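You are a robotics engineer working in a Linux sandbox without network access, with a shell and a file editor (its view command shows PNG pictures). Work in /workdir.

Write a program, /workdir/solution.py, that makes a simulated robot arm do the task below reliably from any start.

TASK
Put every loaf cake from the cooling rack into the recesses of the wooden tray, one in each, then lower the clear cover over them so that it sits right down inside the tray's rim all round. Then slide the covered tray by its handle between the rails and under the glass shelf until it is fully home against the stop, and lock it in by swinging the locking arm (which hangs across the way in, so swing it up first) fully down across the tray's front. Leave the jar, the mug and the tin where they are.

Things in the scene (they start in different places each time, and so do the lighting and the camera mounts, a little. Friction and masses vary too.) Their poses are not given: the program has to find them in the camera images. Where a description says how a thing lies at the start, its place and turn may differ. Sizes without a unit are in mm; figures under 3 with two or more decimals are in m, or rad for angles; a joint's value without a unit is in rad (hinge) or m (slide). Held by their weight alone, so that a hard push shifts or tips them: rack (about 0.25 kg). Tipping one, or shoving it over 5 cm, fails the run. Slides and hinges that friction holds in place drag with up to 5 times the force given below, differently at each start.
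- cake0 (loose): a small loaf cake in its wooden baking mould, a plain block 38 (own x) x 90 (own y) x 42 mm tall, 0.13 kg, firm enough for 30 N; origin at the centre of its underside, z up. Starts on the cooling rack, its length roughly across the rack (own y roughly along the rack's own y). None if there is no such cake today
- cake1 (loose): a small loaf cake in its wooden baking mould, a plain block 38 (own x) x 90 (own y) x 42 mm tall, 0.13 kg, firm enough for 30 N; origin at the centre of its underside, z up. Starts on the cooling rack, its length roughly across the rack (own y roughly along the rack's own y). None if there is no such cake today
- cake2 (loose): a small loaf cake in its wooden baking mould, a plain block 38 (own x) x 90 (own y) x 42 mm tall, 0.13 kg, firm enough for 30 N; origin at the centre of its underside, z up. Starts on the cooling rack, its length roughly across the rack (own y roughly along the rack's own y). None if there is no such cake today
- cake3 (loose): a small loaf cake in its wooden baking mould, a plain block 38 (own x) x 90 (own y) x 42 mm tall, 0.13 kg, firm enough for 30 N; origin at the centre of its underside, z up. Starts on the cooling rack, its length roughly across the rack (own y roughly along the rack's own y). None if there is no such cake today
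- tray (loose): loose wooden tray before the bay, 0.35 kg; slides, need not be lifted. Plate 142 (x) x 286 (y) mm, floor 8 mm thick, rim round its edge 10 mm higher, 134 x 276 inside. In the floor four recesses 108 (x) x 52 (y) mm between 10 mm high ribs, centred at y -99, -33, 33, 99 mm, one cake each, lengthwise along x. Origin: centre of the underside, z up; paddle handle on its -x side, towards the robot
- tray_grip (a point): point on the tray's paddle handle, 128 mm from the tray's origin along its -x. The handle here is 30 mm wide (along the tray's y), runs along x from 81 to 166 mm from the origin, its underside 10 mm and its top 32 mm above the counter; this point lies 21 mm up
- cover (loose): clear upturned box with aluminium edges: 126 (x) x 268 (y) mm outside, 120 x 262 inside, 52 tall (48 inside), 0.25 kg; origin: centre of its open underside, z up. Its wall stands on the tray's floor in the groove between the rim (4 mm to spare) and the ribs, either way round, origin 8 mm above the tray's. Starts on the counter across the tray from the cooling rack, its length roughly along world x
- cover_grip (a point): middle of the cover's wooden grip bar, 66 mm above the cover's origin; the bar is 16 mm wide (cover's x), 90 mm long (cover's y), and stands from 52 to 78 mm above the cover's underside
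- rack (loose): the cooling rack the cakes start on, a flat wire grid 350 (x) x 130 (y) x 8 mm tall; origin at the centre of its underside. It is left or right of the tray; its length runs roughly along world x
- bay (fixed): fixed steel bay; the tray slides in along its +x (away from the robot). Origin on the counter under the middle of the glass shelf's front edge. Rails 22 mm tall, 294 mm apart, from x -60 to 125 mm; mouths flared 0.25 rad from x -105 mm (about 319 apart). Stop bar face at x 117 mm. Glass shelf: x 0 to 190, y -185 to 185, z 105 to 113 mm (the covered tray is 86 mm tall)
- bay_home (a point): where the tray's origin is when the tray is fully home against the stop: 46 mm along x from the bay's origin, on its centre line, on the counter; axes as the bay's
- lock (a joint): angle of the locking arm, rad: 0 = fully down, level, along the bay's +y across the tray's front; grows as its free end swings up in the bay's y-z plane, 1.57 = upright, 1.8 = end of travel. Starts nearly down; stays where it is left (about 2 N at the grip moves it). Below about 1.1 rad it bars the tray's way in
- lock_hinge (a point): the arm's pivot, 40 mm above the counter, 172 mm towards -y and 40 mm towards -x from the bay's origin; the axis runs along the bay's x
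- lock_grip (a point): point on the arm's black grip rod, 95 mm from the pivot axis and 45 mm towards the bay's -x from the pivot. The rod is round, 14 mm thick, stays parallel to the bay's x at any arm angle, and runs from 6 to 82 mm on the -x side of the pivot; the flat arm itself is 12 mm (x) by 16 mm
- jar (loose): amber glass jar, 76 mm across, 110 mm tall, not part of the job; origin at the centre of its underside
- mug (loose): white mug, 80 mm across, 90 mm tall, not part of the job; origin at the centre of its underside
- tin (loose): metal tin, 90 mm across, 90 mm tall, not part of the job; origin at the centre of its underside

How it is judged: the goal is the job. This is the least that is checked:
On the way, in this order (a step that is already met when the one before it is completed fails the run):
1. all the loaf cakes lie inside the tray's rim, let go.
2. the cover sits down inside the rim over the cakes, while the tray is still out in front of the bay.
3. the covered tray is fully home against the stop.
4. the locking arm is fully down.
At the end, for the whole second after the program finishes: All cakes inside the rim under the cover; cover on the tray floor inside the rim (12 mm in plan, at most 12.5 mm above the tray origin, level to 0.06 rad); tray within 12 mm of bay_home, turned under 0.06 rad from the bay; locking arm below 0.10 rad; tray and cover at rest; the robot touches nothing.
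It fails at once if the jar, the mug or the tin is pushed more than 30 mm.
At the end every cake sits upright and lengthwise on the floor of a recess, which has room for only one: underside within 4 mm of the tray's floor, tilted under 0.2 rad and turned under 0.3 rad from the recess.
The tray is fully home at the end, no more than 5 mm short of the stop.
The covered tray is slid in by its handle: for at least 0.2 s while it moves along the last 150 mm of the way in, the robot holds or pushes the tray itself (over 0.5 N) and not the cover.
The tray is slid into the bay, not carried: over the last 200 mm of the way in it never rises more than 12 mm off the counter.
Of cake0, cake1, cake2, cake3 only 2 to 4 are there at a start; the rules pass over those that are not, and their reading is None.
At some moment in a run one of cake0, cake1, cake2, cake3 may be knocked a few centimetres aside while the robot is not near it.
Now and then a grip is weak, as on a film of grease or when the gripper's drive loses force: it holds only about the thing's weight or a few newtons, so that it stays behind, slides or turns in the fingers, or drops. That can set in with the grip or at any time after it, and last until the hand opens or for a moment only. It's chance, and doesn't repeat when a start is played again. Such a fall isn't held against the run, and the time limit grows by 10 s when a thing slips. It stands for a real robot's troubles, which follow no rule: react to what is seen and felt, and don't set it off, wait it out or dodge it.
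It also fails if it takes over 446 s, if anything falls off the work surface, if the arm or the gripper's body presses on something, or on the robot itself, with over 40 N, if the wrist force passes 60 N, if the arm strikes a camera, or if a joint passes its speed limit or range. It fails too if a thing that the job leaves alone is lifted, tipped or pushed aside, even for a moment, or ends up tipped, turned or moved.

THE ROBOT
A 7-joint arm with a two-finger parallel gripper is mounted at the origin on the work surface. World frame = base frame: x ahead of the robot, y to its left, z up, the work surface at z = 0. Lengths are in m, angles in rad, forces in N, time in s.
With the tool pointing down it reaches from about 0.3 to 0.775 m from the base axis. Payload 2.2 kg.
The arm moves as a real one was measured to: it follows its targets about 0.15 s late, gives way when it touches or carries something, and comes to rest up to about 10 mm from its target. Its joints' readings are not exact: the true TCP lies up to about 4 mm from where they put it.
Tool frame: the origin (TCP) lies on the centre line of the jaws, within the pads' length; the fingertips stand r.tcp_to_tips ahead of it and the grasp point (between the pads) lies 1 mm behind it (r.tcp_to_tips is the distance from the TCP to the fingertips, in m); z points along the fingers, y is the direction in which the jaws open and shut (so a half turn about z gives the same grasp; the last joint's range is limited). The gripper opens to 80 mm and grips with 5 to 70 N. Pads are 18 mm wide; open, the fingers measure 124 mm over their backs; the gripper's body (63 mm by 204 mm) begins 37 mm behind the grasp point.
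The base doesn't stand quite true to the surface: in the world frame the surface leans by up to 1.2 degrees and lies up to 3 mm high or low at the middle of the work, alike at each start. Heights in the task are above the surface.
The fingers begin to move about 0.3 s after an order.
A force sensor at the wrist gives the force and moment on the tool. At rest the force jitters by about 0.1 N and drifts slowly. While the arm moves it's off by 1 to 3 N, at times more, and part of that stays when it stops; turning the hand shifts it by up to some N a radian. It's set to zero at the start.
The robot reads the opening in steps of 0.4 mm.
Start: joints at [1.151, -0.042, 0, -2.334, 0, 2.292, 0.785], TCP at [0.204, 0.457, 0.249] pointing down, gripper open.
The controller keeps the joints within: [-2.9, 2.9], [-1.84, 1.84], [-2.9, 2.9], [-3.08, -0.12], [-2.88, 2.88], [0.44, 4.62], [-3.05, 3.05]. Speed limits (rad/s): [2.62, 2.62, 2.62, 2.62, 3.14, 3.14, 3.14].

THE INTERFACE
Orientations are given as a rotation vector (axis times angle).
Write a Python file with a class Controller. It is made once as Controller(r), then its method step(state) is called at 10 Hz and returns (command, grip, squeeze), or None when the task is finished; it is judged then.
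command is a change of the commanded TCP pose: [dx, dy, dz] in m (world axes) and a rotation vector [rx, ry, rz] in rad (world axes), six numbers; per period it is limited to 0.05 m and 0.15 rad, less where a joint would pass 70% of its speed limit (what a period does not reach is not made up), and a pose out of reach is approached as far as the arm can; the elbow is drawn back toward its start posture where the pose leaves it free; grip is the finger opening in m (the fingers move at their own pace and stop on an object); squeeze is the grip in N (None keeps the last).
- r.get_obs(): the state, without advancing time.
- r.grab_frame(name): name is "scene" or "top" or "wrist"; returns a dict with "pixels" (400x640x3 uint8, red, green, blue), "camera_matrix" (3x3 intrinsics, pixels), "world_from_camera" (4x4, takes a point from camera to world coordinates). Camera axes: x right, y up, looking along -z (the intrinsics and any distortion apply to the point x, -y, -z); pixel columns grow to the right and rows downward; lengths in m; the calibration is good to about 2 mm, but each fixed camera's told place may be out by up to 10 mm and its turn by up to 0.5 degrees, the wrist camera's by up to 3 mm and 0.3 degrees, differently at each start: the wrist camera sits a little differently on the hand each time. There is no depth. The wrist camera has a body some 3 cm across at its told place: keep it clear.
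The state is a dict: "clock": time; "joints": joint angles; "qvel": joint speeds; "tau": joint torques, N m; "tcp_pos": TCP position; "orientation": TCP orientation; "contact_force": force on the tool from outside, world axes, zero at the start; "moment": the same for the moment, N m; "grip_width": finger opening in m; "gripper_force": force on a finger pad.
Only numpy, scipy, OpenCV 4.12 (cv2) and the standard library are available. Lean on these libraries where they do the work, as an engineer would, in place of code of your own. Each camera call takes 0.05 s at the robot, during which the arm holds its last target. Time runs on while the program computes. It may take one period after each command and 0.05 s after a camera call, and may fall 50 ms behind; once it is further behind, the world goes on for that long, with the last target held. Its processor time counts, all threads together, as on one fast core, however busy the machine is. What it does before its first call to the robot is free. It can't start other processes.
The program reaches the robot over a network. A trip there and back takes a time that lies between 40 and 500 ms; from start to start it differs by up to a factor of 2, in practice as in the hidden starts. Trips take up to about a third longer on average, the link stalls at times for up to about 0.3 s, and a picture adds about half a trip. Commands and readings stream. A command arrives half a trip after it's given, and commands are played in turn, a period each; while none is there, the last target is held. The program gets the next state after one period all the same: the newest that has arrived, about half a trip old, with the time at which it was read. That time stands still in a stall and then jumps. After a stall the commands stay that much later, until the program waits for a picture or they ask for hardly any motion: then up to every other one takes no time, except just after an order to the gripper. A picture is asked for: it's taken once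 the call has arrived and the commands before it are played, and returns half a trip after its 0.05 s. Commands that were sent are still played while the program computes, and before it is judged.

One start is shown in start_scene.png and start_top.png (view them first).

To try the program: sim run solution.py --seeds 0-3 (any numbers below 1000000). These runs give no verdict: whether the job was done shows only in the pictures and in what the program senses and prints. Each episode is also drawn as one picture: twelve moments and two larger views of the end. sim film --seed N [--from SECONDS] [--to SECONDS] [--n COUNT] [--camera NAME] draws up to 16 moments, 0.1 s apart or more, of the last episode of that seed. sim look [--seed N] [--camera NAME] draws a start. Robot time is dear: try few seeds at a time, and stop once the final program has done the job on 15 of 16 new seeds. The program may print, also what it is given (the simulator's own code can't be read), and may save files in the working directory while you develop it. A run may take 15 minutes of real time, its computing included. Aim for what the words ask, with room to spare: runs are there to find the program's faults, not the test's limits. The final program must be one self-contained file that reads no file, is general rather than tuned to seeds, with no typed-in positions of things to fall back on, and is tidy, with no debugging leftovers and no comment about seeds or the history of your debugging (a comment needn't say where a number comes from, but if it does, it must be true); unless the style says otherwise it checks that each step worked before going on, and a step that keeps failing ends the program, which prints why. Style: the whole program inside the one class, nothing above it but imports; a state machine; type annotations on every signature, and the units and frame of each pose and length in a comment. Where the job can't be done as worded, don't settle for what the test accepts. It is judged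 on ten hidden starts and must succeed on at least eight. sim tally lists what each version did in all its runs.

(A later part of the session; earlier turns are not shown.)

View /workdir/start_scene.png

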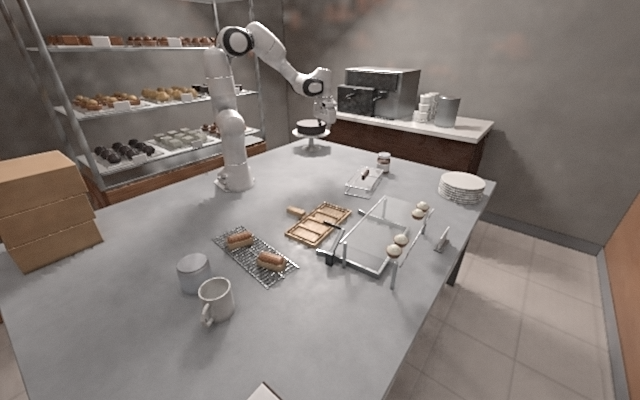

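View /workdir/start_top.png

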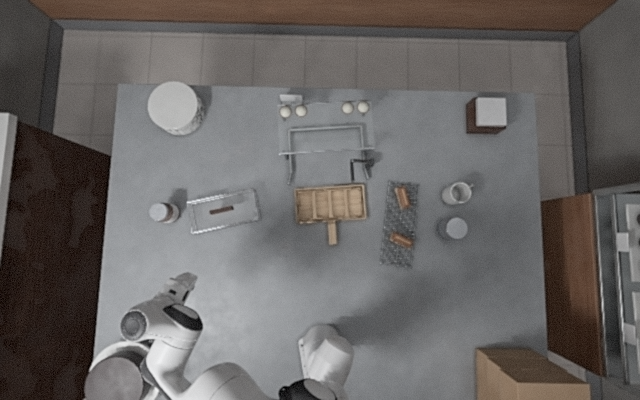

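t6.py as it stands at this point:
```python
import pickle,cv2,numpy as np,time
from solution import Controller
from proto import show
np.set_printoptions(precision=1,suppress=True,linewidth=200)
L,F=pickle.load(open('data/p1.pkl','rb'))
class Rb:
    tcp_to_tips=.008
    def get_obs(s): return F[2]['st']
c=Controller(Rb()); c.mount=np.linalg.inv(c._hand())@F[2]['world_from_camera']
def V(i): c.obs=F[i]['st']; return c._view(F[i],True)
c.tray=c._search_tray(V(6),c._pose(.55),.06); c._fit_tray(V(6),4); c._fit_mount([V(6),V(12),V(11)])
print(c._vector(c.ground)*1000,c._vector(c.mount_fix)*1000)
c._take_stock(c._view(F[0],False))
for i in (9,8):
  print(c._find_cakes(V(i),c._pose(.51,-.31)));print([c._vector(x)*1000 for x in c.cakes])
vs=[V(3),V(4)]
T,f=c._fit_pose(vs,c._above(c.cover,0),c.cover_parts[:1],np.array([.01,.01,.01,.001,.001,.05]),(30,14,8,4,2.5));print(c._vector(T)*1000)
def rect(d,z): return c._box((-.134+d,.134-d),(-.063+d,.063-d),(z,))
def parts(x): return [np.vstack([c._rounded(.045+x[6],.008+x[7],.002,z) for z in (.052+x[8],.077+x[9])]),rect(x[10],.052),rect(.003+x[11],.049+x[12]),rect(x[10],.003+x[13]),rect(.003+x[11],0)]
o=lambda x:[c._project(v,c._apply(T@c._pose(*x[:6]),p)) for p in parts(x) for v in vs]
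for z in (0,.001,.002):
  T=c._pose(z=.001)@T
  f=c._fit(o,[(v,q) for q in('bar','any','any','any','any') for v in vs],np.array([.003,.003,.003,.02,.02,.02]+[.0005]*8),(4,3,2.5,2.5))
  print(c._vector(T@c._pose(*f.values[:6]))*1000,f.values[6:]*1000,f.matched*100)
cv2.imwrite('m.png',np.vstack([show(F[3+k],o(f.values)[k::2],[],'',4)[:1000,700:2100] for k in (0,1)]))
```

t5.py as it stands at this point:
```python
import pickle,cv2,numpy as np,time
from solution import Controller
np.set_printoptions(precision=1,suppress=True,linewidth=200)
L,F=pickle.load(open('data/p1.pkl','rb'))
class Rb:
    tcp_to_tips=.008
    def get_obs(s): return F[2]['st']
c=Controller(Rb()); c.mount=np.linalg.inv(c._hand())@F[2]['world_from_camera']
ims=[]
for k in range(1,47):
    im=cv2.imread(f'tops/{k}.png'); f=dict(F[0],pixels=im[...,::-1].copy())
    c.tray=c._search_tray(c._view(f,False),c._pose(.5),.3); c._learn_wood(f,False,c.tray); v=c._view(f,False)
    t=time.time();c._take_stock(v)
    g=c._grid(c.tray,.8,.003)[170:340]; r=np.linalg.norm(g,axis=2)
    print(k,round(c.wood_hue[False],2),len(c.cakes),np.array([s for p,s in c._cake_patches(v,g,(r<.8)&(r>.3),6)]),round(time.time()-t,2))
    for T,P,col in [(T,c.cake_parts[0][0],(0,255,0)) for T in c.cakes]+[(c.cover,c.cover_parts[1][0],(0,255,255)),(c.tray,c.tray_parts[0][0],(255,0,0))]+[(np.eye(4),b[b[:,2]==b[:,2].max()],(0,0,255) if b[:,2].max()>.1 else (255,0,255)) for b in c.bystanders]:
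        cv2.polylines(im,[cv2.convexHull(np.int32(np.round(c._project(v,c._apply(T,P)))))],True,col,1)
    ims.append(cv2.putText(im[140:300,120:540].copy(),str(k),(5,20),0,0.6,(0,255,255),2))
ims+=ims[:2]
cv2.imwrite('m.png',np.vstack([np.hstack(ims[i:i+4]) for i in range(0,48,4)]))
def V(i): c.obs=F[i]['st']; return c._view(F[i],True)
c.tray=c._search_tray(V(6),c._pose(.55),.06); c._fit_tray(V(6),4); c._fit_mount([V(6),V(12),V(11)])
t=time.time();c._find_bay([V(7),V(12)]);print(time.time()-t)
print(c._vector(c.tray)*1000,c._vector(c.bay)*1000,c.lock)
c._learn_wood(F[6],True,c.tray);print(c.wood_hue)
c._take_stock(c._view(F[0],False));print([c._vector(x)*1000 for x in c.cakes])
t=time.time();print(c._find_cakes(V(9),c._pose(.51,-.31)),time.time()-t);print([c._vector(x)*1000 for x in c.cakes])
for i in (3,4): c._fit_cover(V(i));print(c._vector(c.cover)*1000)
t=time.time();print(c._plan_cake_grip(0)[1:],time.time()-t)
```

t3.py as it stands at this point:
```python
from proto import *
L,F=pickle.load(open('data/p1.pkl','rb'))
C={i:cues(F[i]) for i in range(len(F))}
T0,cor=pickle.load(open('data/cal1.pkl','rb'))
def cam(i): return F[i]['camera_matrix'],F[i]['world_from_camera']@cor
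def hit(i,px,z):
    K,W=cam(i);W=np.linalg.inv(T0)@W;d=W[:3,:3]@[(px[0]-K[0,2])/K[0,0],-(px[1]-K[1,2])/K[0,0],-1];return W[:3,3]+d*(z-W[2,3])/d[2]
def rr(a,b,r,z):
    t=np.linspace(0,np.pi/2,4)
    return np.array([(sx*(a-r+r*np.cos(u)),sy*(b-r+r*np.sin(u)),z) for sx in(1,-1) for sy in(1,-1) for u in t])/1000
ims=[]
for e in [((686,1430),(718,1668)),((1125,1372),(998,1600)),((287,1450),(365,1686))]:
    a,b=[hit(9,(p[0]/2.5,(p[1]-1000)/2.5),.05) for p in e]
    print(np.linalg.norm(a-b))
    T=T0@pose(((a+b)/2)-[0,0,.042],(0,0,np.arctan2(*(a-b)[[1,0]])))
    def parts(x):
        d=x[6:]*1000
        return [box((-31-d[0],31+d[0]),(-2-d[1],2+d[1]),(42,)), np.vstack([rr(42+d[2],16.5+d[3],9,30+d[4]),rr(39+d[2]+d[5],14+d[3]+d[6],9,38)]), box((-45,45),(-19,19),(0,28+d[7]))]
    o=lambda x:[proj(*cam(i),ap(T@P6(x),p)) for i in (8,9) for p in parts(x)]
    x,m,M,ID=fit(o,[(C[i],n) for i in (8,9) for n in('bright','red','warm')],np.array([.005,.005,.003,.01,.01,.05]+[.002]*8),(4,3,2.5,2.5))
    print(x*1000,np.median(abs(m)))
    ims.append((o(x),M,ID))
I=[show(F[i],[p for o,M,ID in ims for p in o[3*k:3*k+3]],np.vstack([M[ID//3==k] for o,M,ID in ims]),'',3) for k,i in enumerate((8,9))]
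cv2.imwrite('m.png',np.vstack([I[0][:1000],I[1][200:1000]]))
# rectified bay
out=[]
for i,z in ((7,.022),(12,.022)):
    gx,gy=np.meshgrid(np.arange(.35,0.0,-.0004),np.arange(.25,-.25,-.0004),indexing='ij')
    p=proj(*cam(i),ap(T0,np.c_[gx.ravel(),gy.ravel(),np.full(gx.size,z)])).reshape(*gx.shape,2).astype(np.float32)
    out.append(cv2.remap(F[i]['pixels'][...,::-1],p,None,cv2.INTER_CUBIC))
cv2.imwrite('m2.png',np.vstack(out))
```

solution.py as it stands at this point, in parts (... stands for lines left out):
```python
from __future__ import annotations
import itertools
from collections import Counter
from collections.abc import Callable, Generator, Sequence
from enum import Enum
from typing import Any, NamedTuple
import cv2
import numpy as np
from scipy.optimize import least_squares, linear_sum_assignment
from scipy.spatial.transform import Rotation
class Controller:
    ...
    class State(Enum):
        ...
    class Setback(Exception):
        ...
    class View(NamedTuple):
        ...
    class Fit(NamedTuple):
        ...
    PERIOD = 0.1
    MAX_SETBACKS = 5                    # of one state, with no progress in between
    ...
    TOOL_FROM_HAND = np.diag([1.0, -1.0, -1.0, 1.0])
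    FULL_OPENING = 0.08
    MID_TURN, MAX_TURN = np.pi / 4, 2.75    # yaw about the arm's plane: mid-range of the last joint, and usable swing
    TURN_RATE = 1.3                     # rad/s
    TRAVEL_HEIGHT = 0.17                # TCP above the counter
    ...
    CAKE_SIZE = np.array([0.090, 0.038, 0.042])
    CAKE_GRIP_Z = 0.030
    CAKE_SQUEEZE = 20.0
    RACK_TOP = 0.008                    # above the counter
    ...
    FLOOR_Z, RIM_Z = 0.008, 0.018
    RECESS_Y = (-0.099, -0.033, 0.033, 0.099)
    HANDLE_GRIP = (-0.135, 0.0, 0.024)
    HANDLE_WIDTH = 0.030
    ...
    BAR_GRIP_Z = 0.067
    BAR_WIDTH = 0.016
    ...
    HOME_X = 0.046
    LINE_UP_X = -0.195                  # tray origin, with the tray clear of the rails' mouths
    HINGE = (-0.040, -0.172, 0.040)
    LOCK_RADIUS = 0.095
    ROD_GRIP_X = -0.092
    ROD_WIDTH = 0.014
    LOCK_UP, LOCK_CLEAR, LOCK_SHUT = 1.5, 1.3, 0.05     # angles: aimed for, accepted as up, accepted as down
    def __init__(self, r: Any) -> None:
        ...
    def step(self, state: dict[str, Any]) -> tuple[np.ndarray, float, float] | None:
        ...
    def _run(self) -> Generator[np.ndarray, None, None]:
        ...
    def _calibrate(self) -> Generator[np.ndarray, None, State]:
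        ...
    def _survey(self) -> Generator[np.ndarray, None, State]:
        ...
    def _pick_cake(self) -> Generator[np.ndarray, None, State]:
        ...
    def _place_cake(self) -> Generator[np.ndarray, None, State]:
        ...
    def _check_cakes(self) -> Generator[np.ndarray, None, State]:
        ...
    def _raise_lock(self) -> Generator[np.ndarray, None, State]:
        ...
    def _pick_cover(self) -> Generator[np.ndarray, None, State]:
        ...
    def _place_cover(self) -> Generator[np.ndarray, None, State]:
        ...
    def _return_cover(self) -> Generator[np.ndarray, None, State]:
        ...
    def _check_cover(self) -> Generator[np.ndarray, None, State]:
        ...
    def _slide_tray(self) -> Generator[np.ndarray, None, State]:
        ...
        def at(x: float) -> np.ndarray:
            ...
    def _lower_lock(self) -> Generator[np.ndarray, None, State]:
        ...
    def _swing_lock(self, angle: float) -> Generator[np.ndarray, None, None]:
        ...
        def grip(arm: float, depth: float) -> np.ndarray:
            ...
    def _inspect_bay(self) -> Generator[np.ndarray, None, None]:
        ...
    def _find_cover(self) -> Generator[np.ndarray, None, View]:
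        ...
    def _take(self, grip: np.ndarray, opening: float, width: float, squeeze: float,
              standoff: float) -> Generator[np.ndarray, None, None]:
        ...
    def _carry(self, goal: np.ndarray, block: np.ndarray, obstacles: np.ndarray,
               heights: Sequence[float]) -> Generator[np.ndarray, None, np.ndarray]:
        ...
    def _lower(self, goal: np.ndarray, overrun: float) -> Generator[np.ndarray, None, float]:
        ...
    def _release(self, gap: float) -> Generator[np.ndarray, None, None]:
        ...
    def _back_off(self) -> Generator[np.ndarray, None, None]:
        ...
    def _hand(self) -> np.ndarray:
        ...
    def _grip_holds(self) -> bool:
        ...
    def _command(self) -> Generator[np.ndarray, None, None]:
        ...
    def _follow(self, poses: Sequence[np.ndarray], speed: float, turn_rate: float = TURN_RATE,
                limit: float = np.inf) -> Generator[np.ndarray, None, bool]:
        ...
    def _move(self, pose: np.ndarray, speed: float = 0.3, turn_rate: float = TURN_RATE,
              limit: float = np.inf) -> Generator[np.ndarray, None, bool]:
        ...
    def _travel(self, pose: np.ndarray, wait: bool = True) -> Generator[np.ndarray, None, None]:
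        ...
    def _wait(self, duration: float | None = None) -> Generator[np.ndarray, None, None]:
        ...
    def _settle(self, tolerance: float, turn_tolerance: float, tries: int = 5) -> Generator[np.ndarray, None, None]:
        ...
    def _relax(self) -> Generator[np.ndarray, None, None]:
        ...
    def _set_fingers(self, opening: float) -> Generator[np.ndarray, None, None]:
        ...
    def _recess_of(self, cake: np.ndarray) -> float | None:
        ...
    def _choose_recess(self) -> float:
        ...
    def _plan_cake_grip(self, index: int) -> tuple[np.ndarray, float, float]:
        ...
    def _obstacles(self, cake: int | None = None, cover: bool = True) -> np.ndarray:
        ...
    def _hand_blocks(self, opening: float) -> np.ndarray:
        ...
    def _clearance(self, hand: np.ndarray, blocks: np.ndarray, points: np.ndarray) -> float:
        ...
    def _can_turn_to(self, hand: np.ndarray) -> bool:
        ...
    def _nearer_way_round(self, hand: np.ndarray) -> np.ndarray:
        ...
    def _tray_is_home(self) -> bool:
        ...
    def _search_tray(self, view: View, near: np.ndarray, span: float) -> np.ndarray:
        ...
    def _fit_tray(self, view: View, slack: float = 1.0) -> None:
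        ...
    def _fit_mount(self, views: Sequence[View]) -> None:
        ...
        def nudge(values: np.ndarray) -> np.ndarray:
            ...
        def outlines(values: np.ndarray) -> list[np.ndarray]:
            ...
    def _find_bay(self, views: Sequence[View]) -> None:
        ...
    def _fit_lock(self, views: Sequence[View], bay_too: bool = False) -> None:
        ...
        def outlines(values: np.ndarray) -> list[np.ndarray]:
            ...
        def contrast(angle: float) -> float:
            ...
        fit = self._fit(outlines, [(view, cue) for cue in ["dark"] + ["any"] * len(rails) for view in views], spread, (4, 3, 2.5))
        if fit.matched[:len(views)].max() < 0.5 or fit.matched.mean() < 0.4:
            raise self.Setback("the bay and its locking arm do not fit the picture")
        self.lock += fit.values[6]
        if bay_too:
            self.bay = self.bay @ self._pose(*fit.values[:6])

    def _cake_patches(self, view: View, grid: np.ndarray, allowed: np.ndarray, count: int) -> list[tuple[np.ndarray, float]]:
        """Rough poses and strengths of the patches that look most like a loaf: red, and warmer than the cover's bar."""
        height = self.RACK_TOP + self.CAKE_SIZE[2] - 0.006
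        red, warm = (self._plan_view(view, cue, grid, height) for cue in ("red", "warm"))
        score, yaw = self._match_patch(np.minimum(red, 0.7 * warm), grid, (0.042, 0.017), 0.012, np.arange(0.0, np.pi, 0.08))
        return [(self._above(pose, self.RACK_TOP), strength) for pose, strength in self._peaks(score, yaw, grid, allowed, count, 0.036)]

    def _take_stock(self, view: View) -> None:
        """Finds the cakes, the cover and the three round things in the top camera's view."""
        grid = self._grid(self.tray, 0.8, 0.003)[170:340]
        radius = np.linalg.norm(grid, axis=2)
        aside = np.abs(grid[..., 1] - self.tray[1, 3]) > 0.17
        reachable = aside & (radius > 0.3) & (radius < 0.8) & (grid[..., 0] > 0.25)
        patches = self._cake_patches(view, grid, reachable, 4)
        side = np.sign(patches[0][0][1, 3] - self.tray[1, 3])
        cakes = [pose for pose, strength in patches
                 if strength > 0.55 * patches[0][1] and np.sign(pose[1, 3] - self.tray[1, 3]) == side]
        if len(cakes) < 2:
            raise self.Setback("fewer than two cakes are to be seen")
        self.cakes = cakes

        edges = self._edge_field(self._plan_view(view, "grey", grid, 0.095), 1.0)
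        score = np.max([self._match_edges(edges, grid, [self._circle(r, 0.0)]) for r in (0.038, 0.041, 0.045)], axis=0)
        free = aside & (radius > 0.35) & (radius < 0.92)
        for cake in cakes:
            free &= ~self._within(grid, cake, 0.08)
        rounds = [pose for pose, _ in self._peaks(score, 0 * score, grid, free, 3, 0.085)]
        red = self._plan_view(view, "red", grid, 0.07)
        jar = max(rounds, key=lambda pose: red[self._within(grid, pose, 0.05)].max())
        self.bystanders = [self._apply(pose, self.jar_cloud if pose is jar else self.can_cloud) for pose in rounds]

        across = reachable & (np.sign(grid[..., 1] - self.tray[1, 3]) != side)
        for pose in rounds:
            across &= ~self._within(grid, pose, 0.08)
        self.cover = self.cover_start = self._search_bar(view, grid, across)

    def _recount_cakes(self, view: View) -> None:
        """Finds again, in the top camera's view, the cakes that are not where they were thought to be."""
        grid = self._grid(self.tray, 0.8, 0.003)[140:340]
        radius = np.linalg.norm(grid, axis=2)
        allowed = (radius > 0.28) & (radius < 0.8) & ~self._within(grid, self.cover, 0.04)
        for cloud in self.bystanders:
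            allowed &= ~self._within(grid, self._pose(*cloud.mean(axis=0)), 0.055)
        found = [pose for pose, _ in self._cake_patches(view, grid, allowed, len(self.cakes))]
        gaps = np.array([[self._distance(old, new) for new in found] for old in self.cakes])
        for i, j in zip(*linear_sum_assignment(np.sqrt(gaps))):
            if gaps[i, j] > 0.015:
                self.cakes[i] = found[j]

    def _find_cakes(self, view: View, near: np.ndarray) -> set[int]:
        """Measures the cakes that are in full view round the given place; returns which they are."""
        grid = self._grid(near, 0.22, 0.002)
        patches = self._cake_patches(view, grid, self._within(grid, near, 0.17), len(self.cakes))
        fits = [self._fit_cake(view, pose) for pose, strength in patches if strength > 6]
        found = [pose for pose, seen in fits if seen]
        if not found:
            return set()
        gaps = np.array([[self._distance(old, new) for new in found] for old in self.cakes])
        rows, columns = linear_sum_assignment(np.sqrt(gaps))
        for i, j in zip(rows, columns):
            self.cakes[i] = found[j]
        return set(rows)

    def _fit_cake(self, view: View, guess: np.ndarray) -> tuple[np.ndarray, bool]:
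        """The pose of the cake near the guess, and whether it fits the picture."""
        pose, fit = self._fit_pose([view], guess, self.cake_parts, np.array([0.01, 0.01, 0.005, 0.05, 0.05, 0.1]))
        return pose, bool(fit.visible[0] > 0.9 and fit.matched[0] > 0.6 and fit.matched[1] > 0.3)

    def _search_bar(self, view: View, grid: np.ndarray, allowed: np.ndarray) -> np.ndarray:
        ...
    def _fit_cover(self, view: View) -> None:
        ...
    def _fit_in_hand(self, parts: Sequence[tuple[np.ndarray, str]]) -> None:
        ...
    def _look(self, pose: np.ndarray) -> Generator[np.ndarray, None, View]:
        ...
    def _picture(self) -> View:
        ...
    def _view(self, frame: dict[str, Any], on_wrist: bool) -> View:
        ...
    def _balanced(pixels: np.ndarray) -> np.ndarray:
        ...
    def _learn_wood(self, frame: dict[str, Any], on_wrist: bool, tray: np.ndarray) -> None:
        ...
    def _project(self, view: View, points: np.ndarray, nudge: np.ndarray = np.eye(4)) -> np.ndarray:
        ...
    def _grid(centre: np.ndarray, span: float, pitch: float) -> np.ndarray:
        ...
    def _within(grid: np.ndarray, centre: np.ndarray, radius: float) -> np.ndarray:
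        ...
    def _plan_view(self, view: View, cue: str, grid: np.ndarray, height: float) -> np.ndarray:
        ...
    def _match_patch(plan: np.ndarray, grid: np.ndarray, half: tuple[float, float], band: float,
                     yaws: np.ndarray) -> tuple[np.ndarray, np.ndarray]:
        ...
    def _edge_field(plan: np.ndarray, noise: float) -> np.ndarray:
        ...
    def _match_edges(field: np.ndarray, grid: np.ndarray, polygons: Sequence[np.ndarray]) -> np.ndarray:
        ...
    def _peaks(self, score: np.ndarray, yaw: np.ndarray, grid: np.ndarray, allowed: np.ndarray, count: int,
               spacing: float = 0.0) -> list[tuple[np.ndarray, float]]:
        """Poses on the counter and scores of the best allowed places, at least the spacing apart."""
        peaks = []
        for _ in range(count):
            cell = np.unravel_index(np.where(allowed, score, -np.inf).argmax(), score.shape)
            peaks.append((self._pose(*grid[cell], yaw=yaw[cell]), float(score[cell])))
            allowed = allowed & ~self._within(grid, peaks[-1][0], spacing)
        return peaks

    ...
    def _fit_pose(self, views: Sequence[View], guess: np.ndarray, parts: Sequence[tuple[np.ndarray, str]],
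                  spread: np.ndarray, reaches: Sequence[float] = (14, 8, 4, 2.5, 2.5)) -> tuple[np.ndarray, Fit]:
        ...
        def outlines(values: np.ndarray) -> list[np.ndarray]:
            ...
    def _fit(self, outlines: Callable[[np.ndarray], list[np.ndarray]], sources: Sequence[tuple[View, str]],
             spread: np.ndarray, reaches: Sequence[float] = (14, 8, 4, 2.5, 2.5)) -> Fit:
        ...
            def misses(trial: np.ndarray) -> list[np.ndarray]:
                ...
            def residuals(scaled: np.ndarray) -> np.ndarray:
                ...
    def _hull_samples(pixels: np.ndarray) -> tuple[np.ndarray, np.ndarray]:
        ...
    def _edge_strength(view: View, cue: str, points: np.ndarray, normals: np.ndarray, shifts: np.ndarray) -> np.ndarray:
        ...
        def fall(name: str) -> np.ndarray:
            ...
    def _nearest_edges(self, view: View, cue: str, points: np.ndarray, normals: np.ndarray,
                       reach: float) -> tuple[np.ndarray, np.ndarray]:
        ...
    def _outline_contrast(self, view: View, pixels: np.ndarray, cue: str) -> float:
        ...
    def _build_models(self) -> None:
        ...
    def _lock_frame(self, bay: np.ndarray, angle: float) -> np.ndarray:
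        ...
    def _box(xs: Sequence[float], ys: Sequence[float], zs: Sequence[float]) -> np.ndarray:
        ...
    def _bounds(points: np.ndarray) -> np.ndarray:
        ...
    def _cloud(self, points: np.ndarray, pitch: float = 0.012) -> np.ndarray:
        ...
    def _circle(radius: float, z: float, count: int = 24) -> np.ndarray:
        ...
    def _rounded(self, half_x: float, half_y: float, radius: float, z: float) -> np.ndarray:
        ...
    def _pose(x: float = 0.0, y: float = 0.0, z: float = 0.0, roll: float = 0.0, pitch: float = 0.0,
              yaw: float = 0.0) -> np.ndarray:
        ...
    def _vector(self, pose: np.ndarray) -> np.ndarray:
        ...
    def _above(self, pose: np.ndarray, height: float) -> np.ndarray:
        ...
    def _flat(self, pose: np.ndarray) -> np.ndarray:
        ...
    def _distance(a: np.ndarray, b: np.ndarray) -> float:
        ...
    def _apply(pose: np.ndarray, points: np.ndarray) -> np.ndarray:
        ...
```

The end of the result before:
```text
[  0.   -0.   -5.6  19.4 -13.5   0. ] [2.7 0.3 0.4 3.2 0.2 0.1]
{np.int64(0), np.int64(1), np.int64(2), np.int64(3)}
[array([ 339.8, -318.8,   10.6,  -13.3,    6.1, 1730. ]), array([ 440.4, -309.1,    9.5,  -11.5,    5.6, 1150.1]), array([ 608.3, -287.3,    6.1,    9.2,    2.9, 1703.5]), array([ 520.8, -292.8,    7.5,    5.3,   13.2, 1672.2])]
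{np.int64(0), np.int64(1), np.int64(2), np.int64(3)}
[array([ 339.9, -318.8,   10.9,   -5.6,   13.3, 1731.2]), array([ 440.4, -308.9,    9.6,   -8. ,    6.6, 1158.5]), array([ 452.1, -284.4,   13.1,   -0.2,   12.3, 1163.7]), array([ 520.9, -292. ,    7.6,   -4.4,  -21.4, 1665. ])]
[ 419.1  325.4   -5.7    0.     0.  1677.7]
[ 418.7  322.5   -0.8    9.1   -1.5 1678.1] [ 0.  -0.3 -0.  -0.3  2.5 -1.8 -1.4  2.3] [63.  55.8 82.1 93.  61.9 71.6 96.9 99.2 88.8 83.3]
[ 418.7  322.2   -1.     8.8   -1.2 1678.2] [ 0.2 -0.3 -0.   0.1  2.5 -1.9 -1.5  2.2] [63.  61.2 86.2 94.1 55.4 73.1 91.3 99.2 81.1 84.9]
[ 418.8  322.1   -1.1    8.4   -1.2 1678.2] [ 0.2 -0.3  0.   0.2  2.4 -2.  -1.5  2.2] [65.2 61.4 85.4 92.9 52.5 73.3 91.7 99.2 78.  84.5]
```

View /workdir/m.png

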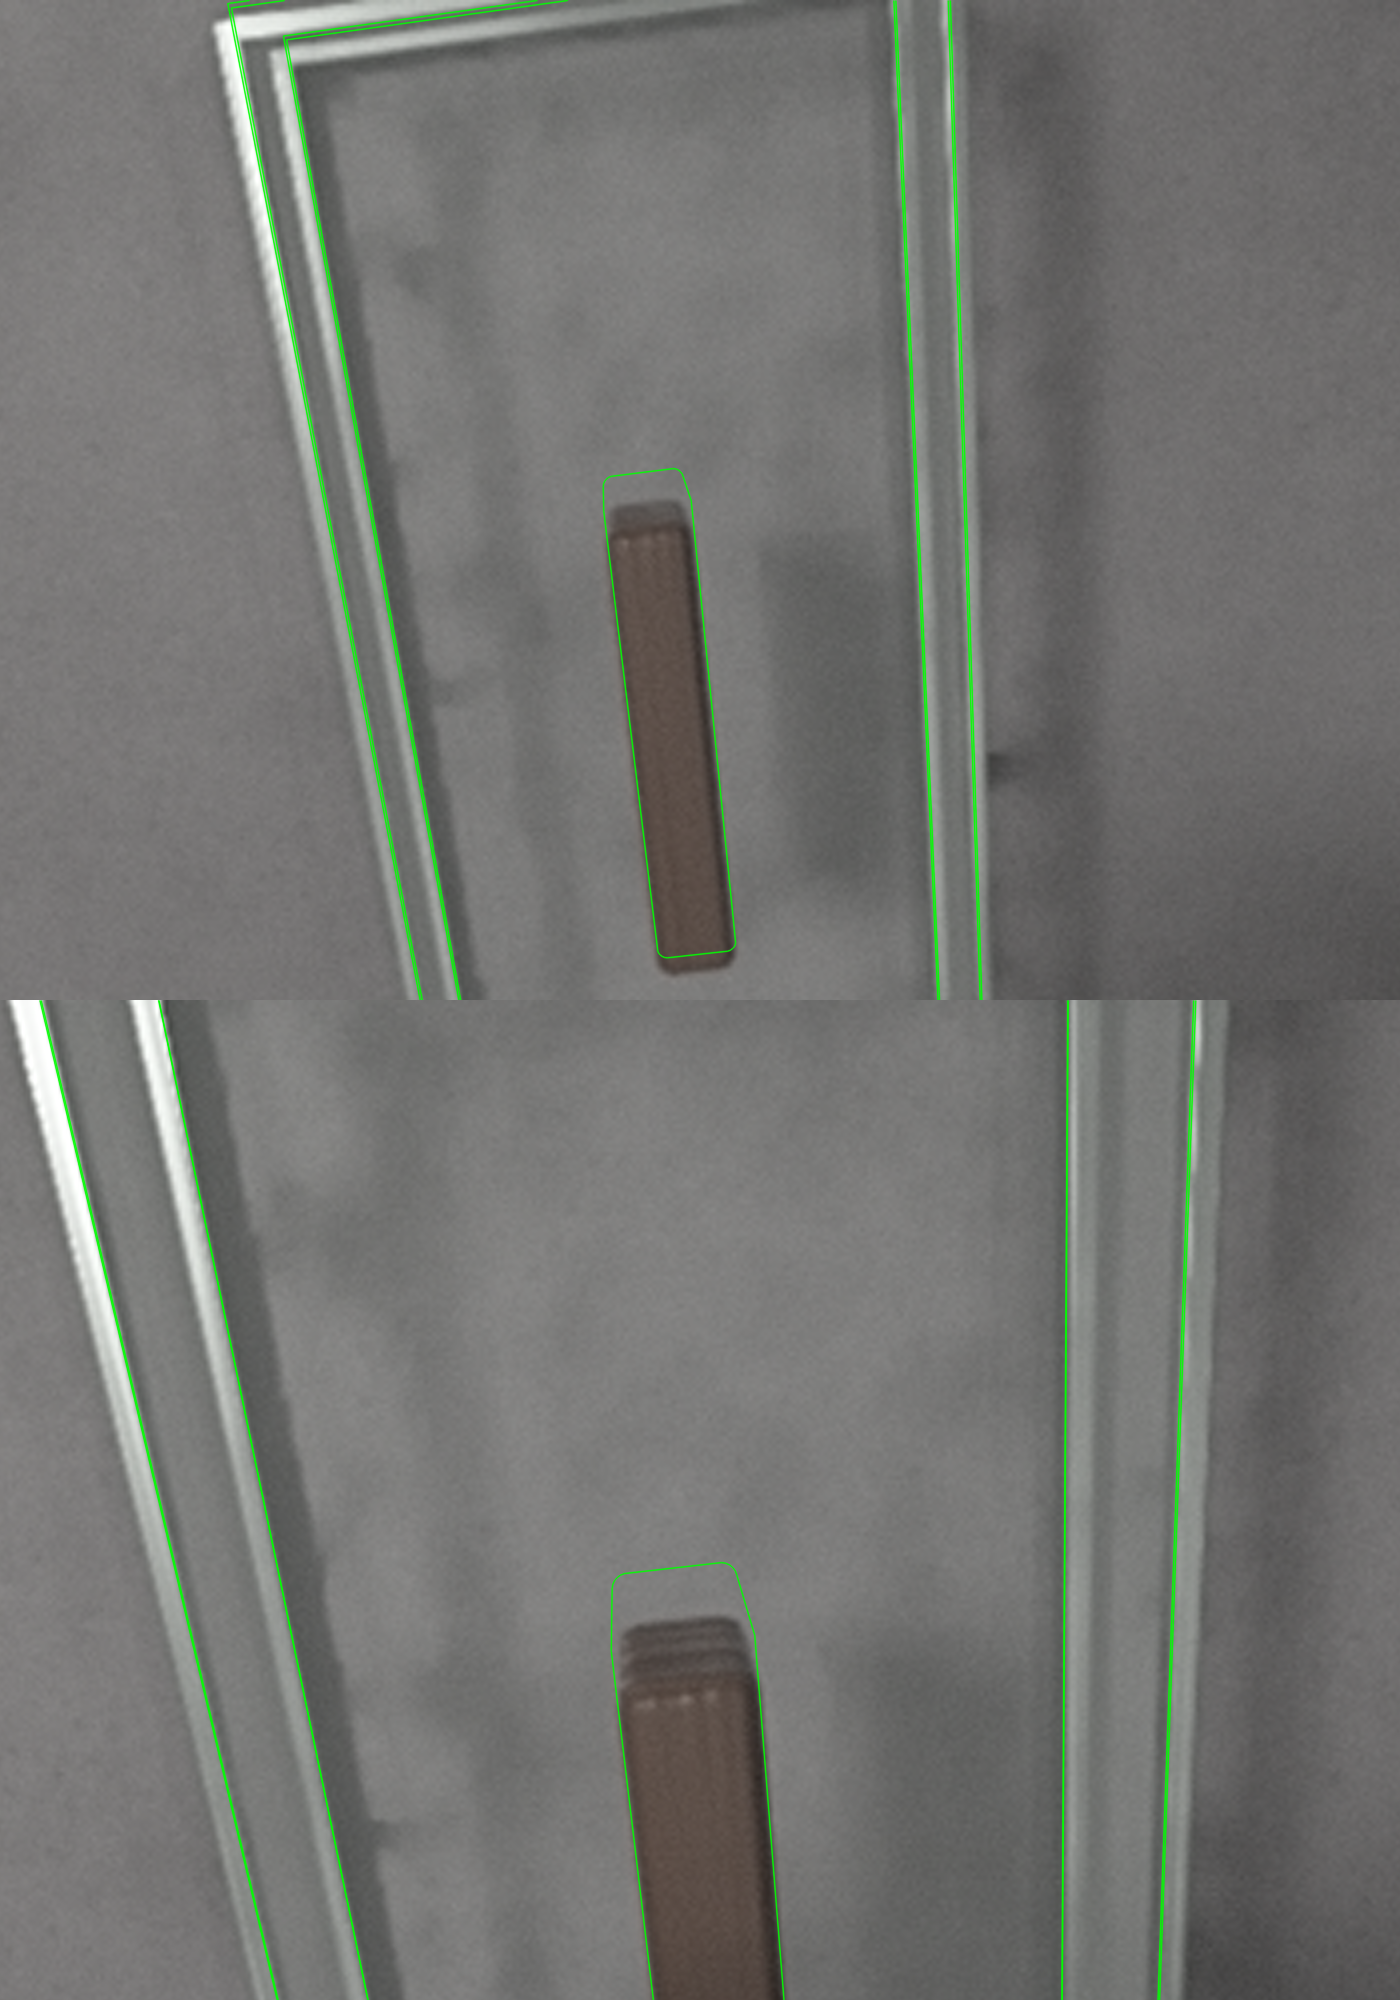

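```bash
cd /workdir; python3 - <<'E'
s=open('solution.py').read()
a=s.index("    def _cake_patches"); b=s.index("    def _take_stock")
s=s[:a]+'''    def _cake_patches(self, view: View, cue: str, grid: np.ndarray, allowed: np.ndarray,
                      count: int) -> list[tuple[np.ndarray, float]]:
        """Rough poses and strengths of the patches that look most like a loaf in the cue."""
        plan = self._plan_view(view, cue, grid, self.RACK_TOP + self.CAKE_SIZE[2] - 0.006)
        score, yaw = self._match_patch(plan, grid, (0.042, 0.017), 0.012, np.arange(0.0, np.pi, 0.08))
        peaks = self._peaks(score, yaw, grid, allowed, count, (0.065, 0.034))
        return [(self._above(pose, self.RACK_TOP), strength) for pose, strength in peaks]

'''+s[b:]
s=s.replace("self._cake_patches(view, grid, reachable, 4)",'self._cake_patches(view, "warm", grid, reachable, 4)')
s=s.replace("self._cake_patches(view, grid, allowed,",'self._cake_patches(view, "red", grid, allowed,')
s=s.replace("self._cake_patches(view, grid, self._within",'self._cake_patches(view, "red", grid, self._within')
s=s.replace("free, 3, 0.085)","free, 3, (0.08, 0.08))")
s=s.replace('''               spacing: float = 0.0) -> list[tuple[np.ndarray, float]]:
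        """Poses on the counter and scores of the best allowed places, at least the spacing apart."""''','''               spacing: tuple[float, float] = (0.0, 0.0)) -> list[tuple[np.ndarray, float]]:
        """Poses on the counter and scores of the best allowed places, the spacing apart along or across each other."""''')
s=s.replace('''            peaks.append((self._pose(*grid[cell], yaw=yaw[cell]), float(score[cell])))
            allowed = allowed & ~self._within(grid, peaks[-1][0], spacing)
''','''            pose = self._pose(*grid[cell], yaw=yaw[cell])
            peaks.append((pose, float(score[cell])))
            allowed = allowed & np.any(np.abs((grid - grid[cell]) @ pose[:2, :2]) > spacing, axis=2)
''')
s=s.replace("fit.matched[0] > 0.6 and","fit.matched[0] > 0.7 and")
s=s.replace('''        red = self._plan_view(view, "red", grid, 0.07)
        jar = max(rounds, key=lambda pose: red[self._within(grid, pose, 0.05)].max())''','''        warm = self._plan_view(view, "warm", grid, 0.07) / self._plan_view(view, "grey", grid, 0.07)
        jar = max(rounds, key=lambda pose: warm[self._within(grid, pose, 0.05)].max())''')
open('solution.py','w').write(s)
s=open('t6.py').read()
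s=s.replace("c._above(c.cover,0)","c._pose(.42,.314,-.004,yaw=1.675)").replace("(30,14,8,4,2.5)","(14,8,4,2.5)")
open('t6.py','w').write(s)
s=open('t5.py').read()
s=s.replace("_cake_patches(v,g,(r<.8)&(r>.3),6)","_cake_patches(v,'warm',g,(r<.8)&(r>.3)&(abs(g[...,1]-c.tray[1,3])>.17),6)").replace("cv2.imwrite('m.png'","cv2.imwrite('m2.png'")
s=s[:s.index("def V")]
open('t5.py','w').write(s)
E
python3 t6.py; python3 t5.py
```

View /workdir/m.png

```text
[  0.   -0.   -5.6  19.4 -13.5   0. ] [2.7 0.3 0.4 3.2 0.2 0.1]
{np.int64(0), np.int64(1), np.int64(2), np.int64(3)}
[array([ 608.4, -287.3,    6.1,    9.2,    3.1, 1703.3]), array([ 339.8, -318.8,   10.6,  -13.3,    6.1, 1730. ]), array([ 440.4, -309.1,    9.5,  -11.5,    5.6, 1150.1]), array([ 520.8, -292.8,    7.5,    5.3,   13.2, 1672.2])]
{np.int64(1), np.int64(2), np.int64(3)}
[array([ 608.4, -287.3,    6.1,    9.2,    3.1, 1703.3]), array([ 339.9, -318.8,   10.9,   -5.6,   13.3, 1731.2]), array([ 440.4, -308.9,    9.6,   -8. ,    6.6, 1158.5]), array([ 520.9, -292. ,    7.6,   -4.4,  -21.4, 1665. ])]
[ 420.2  314.7   -4.5   -0.     0.1 1676.7]
[ 419.5  315.5   -1.1    7.8    0.9 1678.8] [-0.2 -0.3 -0.6 -1.7  2.5 -2.1 -1.7  2.8] [ 77.8  98.5  87.3  92.3  69.8  86.9  80.4 100.   70.7  81.8]
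[ 419.4  317.1    0.6    8.6    5.7 1679.1] [-1.2 -0.4  0.1 -0.6  2.8 -1.5 -1.5  2.4] [100.  100.   83.8  89.3  77.6  89.7  93.7 100.   81.1  75.4]
[ 419.3  317.9    8.2    7.5   -2.1 1678.9] [ 0.5 -0.8 -0.   0.5  3.   0.3 -4.2 -3.4] [ 87.2  86.7  22.4  97.1  96.1  95.2  99.6 100.  100.  100. ]
1 0.78 4 [29.3 29.2 28.6 27.5  6.7  4. ] 0.68
2 0.89 3 [31.2 30.4 29.9  6.4  3.2  3.1] 0.65
3 0.89 4 [32.8 32.8 32.4 32.3  9.2  5.1] 0.63
4 1.13 2 [32.3 26.6 10.1  4.9  3.4  3.2] 0.6
5 0.88 2 [32.8 32.5  8.2  5.2  4.7  4.2] 0.66
6 1.27 3 [32.1 31.4 30.3  8.6  5.7  4.2] 0.66
7 0.97 4 [30.2 29.4 28.6 28.2  9.2  5.4] 0.66
8 1.09 4 [41.8 41.7 41.7 41.1 10.6  5.2] 0.67
9 1.19 4 [32.5 31.9 31.7 31.2  8.7  4.9] 0.66
10 1.02 3 [30.2 25.  21.3  6.4  4.6  3.7] 0.67
11 1.34 2 [27.  26.7  9.7  8.8  4.4  4.2] 0.67
12 1.18 4 [30.9 29.5 28.8 28.5  6.1  4.9] 0.65
13 0.99 2 [32.  28.4  9.   5.7  3.8  3.2] 0.62
14 0.89 4 [30.  29.5 29.4 29.   6.4  4.4] 0.64
15 1.01 4 [26.4 26.2 26.  25.7  6.1  3.3] 0.65
16 1.03 3 [30.7 29.6 29.2  8.7  7.   3.1] 0.63
17 0.93 2 [28.8 28.7  7.9  4.4  3.7  3.3] 0.64
18 0.84 4 [35.2 34.3 30.6 26.9  8.7  8.5] 0.65
19 1.2 4 [28.  27.9 27.4 26.7  7.   6.6] 0.64
20 0.71 4 [32.6 31.3 28.4 28.2  7.3  3.3] 0.63
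21 1.08 4 [33.8 32.9 32.7 32.7  6.8  4.2] 0.61
22 0.79 2 [32.7 28.1  8.4  4.5  4.   3.4] 0.61
23 0.77 4 [30.9 30.8 30.3 29.6  7.3  6.7] 0.62
24 0.81 2 [33.6 29.3  6.9  4.   3.9  3.9] 0.63
25 1.13 4 [30.8 29.6 29.3 28.8  6.8  6.5] 0.63
26 0.83 4 [33.5 29.  24.7 23.9  6.6  6. ] 0.62
27 0.73 4 [35.5 34.8 34.1 33.4 10.9  6.6] 0.61
28 0.87 2 [32.9 32.5  9.   8.   4.   3.8] 0.63
29 1.03 3 [31.4 30.5 30.3  6.5  4.   3.8] 0.61
30 1.09 3 [31.6 30.2 29.6  8.6  6.   4.3] 0.65
31 0.62 3 [32.6 31.8 29.8  9.7  8.3  5.2] 0.65
32 0.66 2 [32.5 30.9  5.7  4.4  4.   3.3] 0.67
33 1.03 2 [32.7 31.   7.8  4.3  3.6  3.4] 0.62
34 0.85 2 [26.9 24.7  6.1  5.2  3.8  2.9] 0.6
35 0.99 4 [32.2 32.  31.  30.9  8.1  5.2] 0.6
36 1.08 2 [33.5 29.2 10.1  3.6  3.6  3.5] 0.6
37 0.82 2 [40.1 39.3 12.7  4.7  4.4  4.4] 0.61
38 0.92 3 [27.  26.6 25.2  7.5  6.5  3.4] 0.6
39 1.16 4 [33.1 32.9 31.9 31.9  8.   4.2] 0.61
40 1.08 4 [32.3 32.1 31.5 30.9  7.7  5.3] 0.62
41 0.83 4 [28.9 28.2 27.4 26.7  7.9  5. ] 0.63
42 0.91 2 [30.7 29.1  6.5  4.2  4.1  3.5] 0.67
43 1.11 3 [30.7 27.9 23.3  6.7  5.5  4.8] 0.62
44 1.16 2 [35.4 34.9  9.5  4.4  3.8  3.7] 0.6
45 0.72 3 [32.1 27.  24.8  7.4  3.9  3.8] 0.61
46 0.68 3 [34.2 33.3 32.3  6.4  5.9  4.4] 0.59
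/workdir/solution.py:727: RuntimeWarning: invalid value encountered in divide
  warm = self._plan_view(view, "warm", grid, 0.07) / self._plan_view(view, "grey", grid, 0.07)
```

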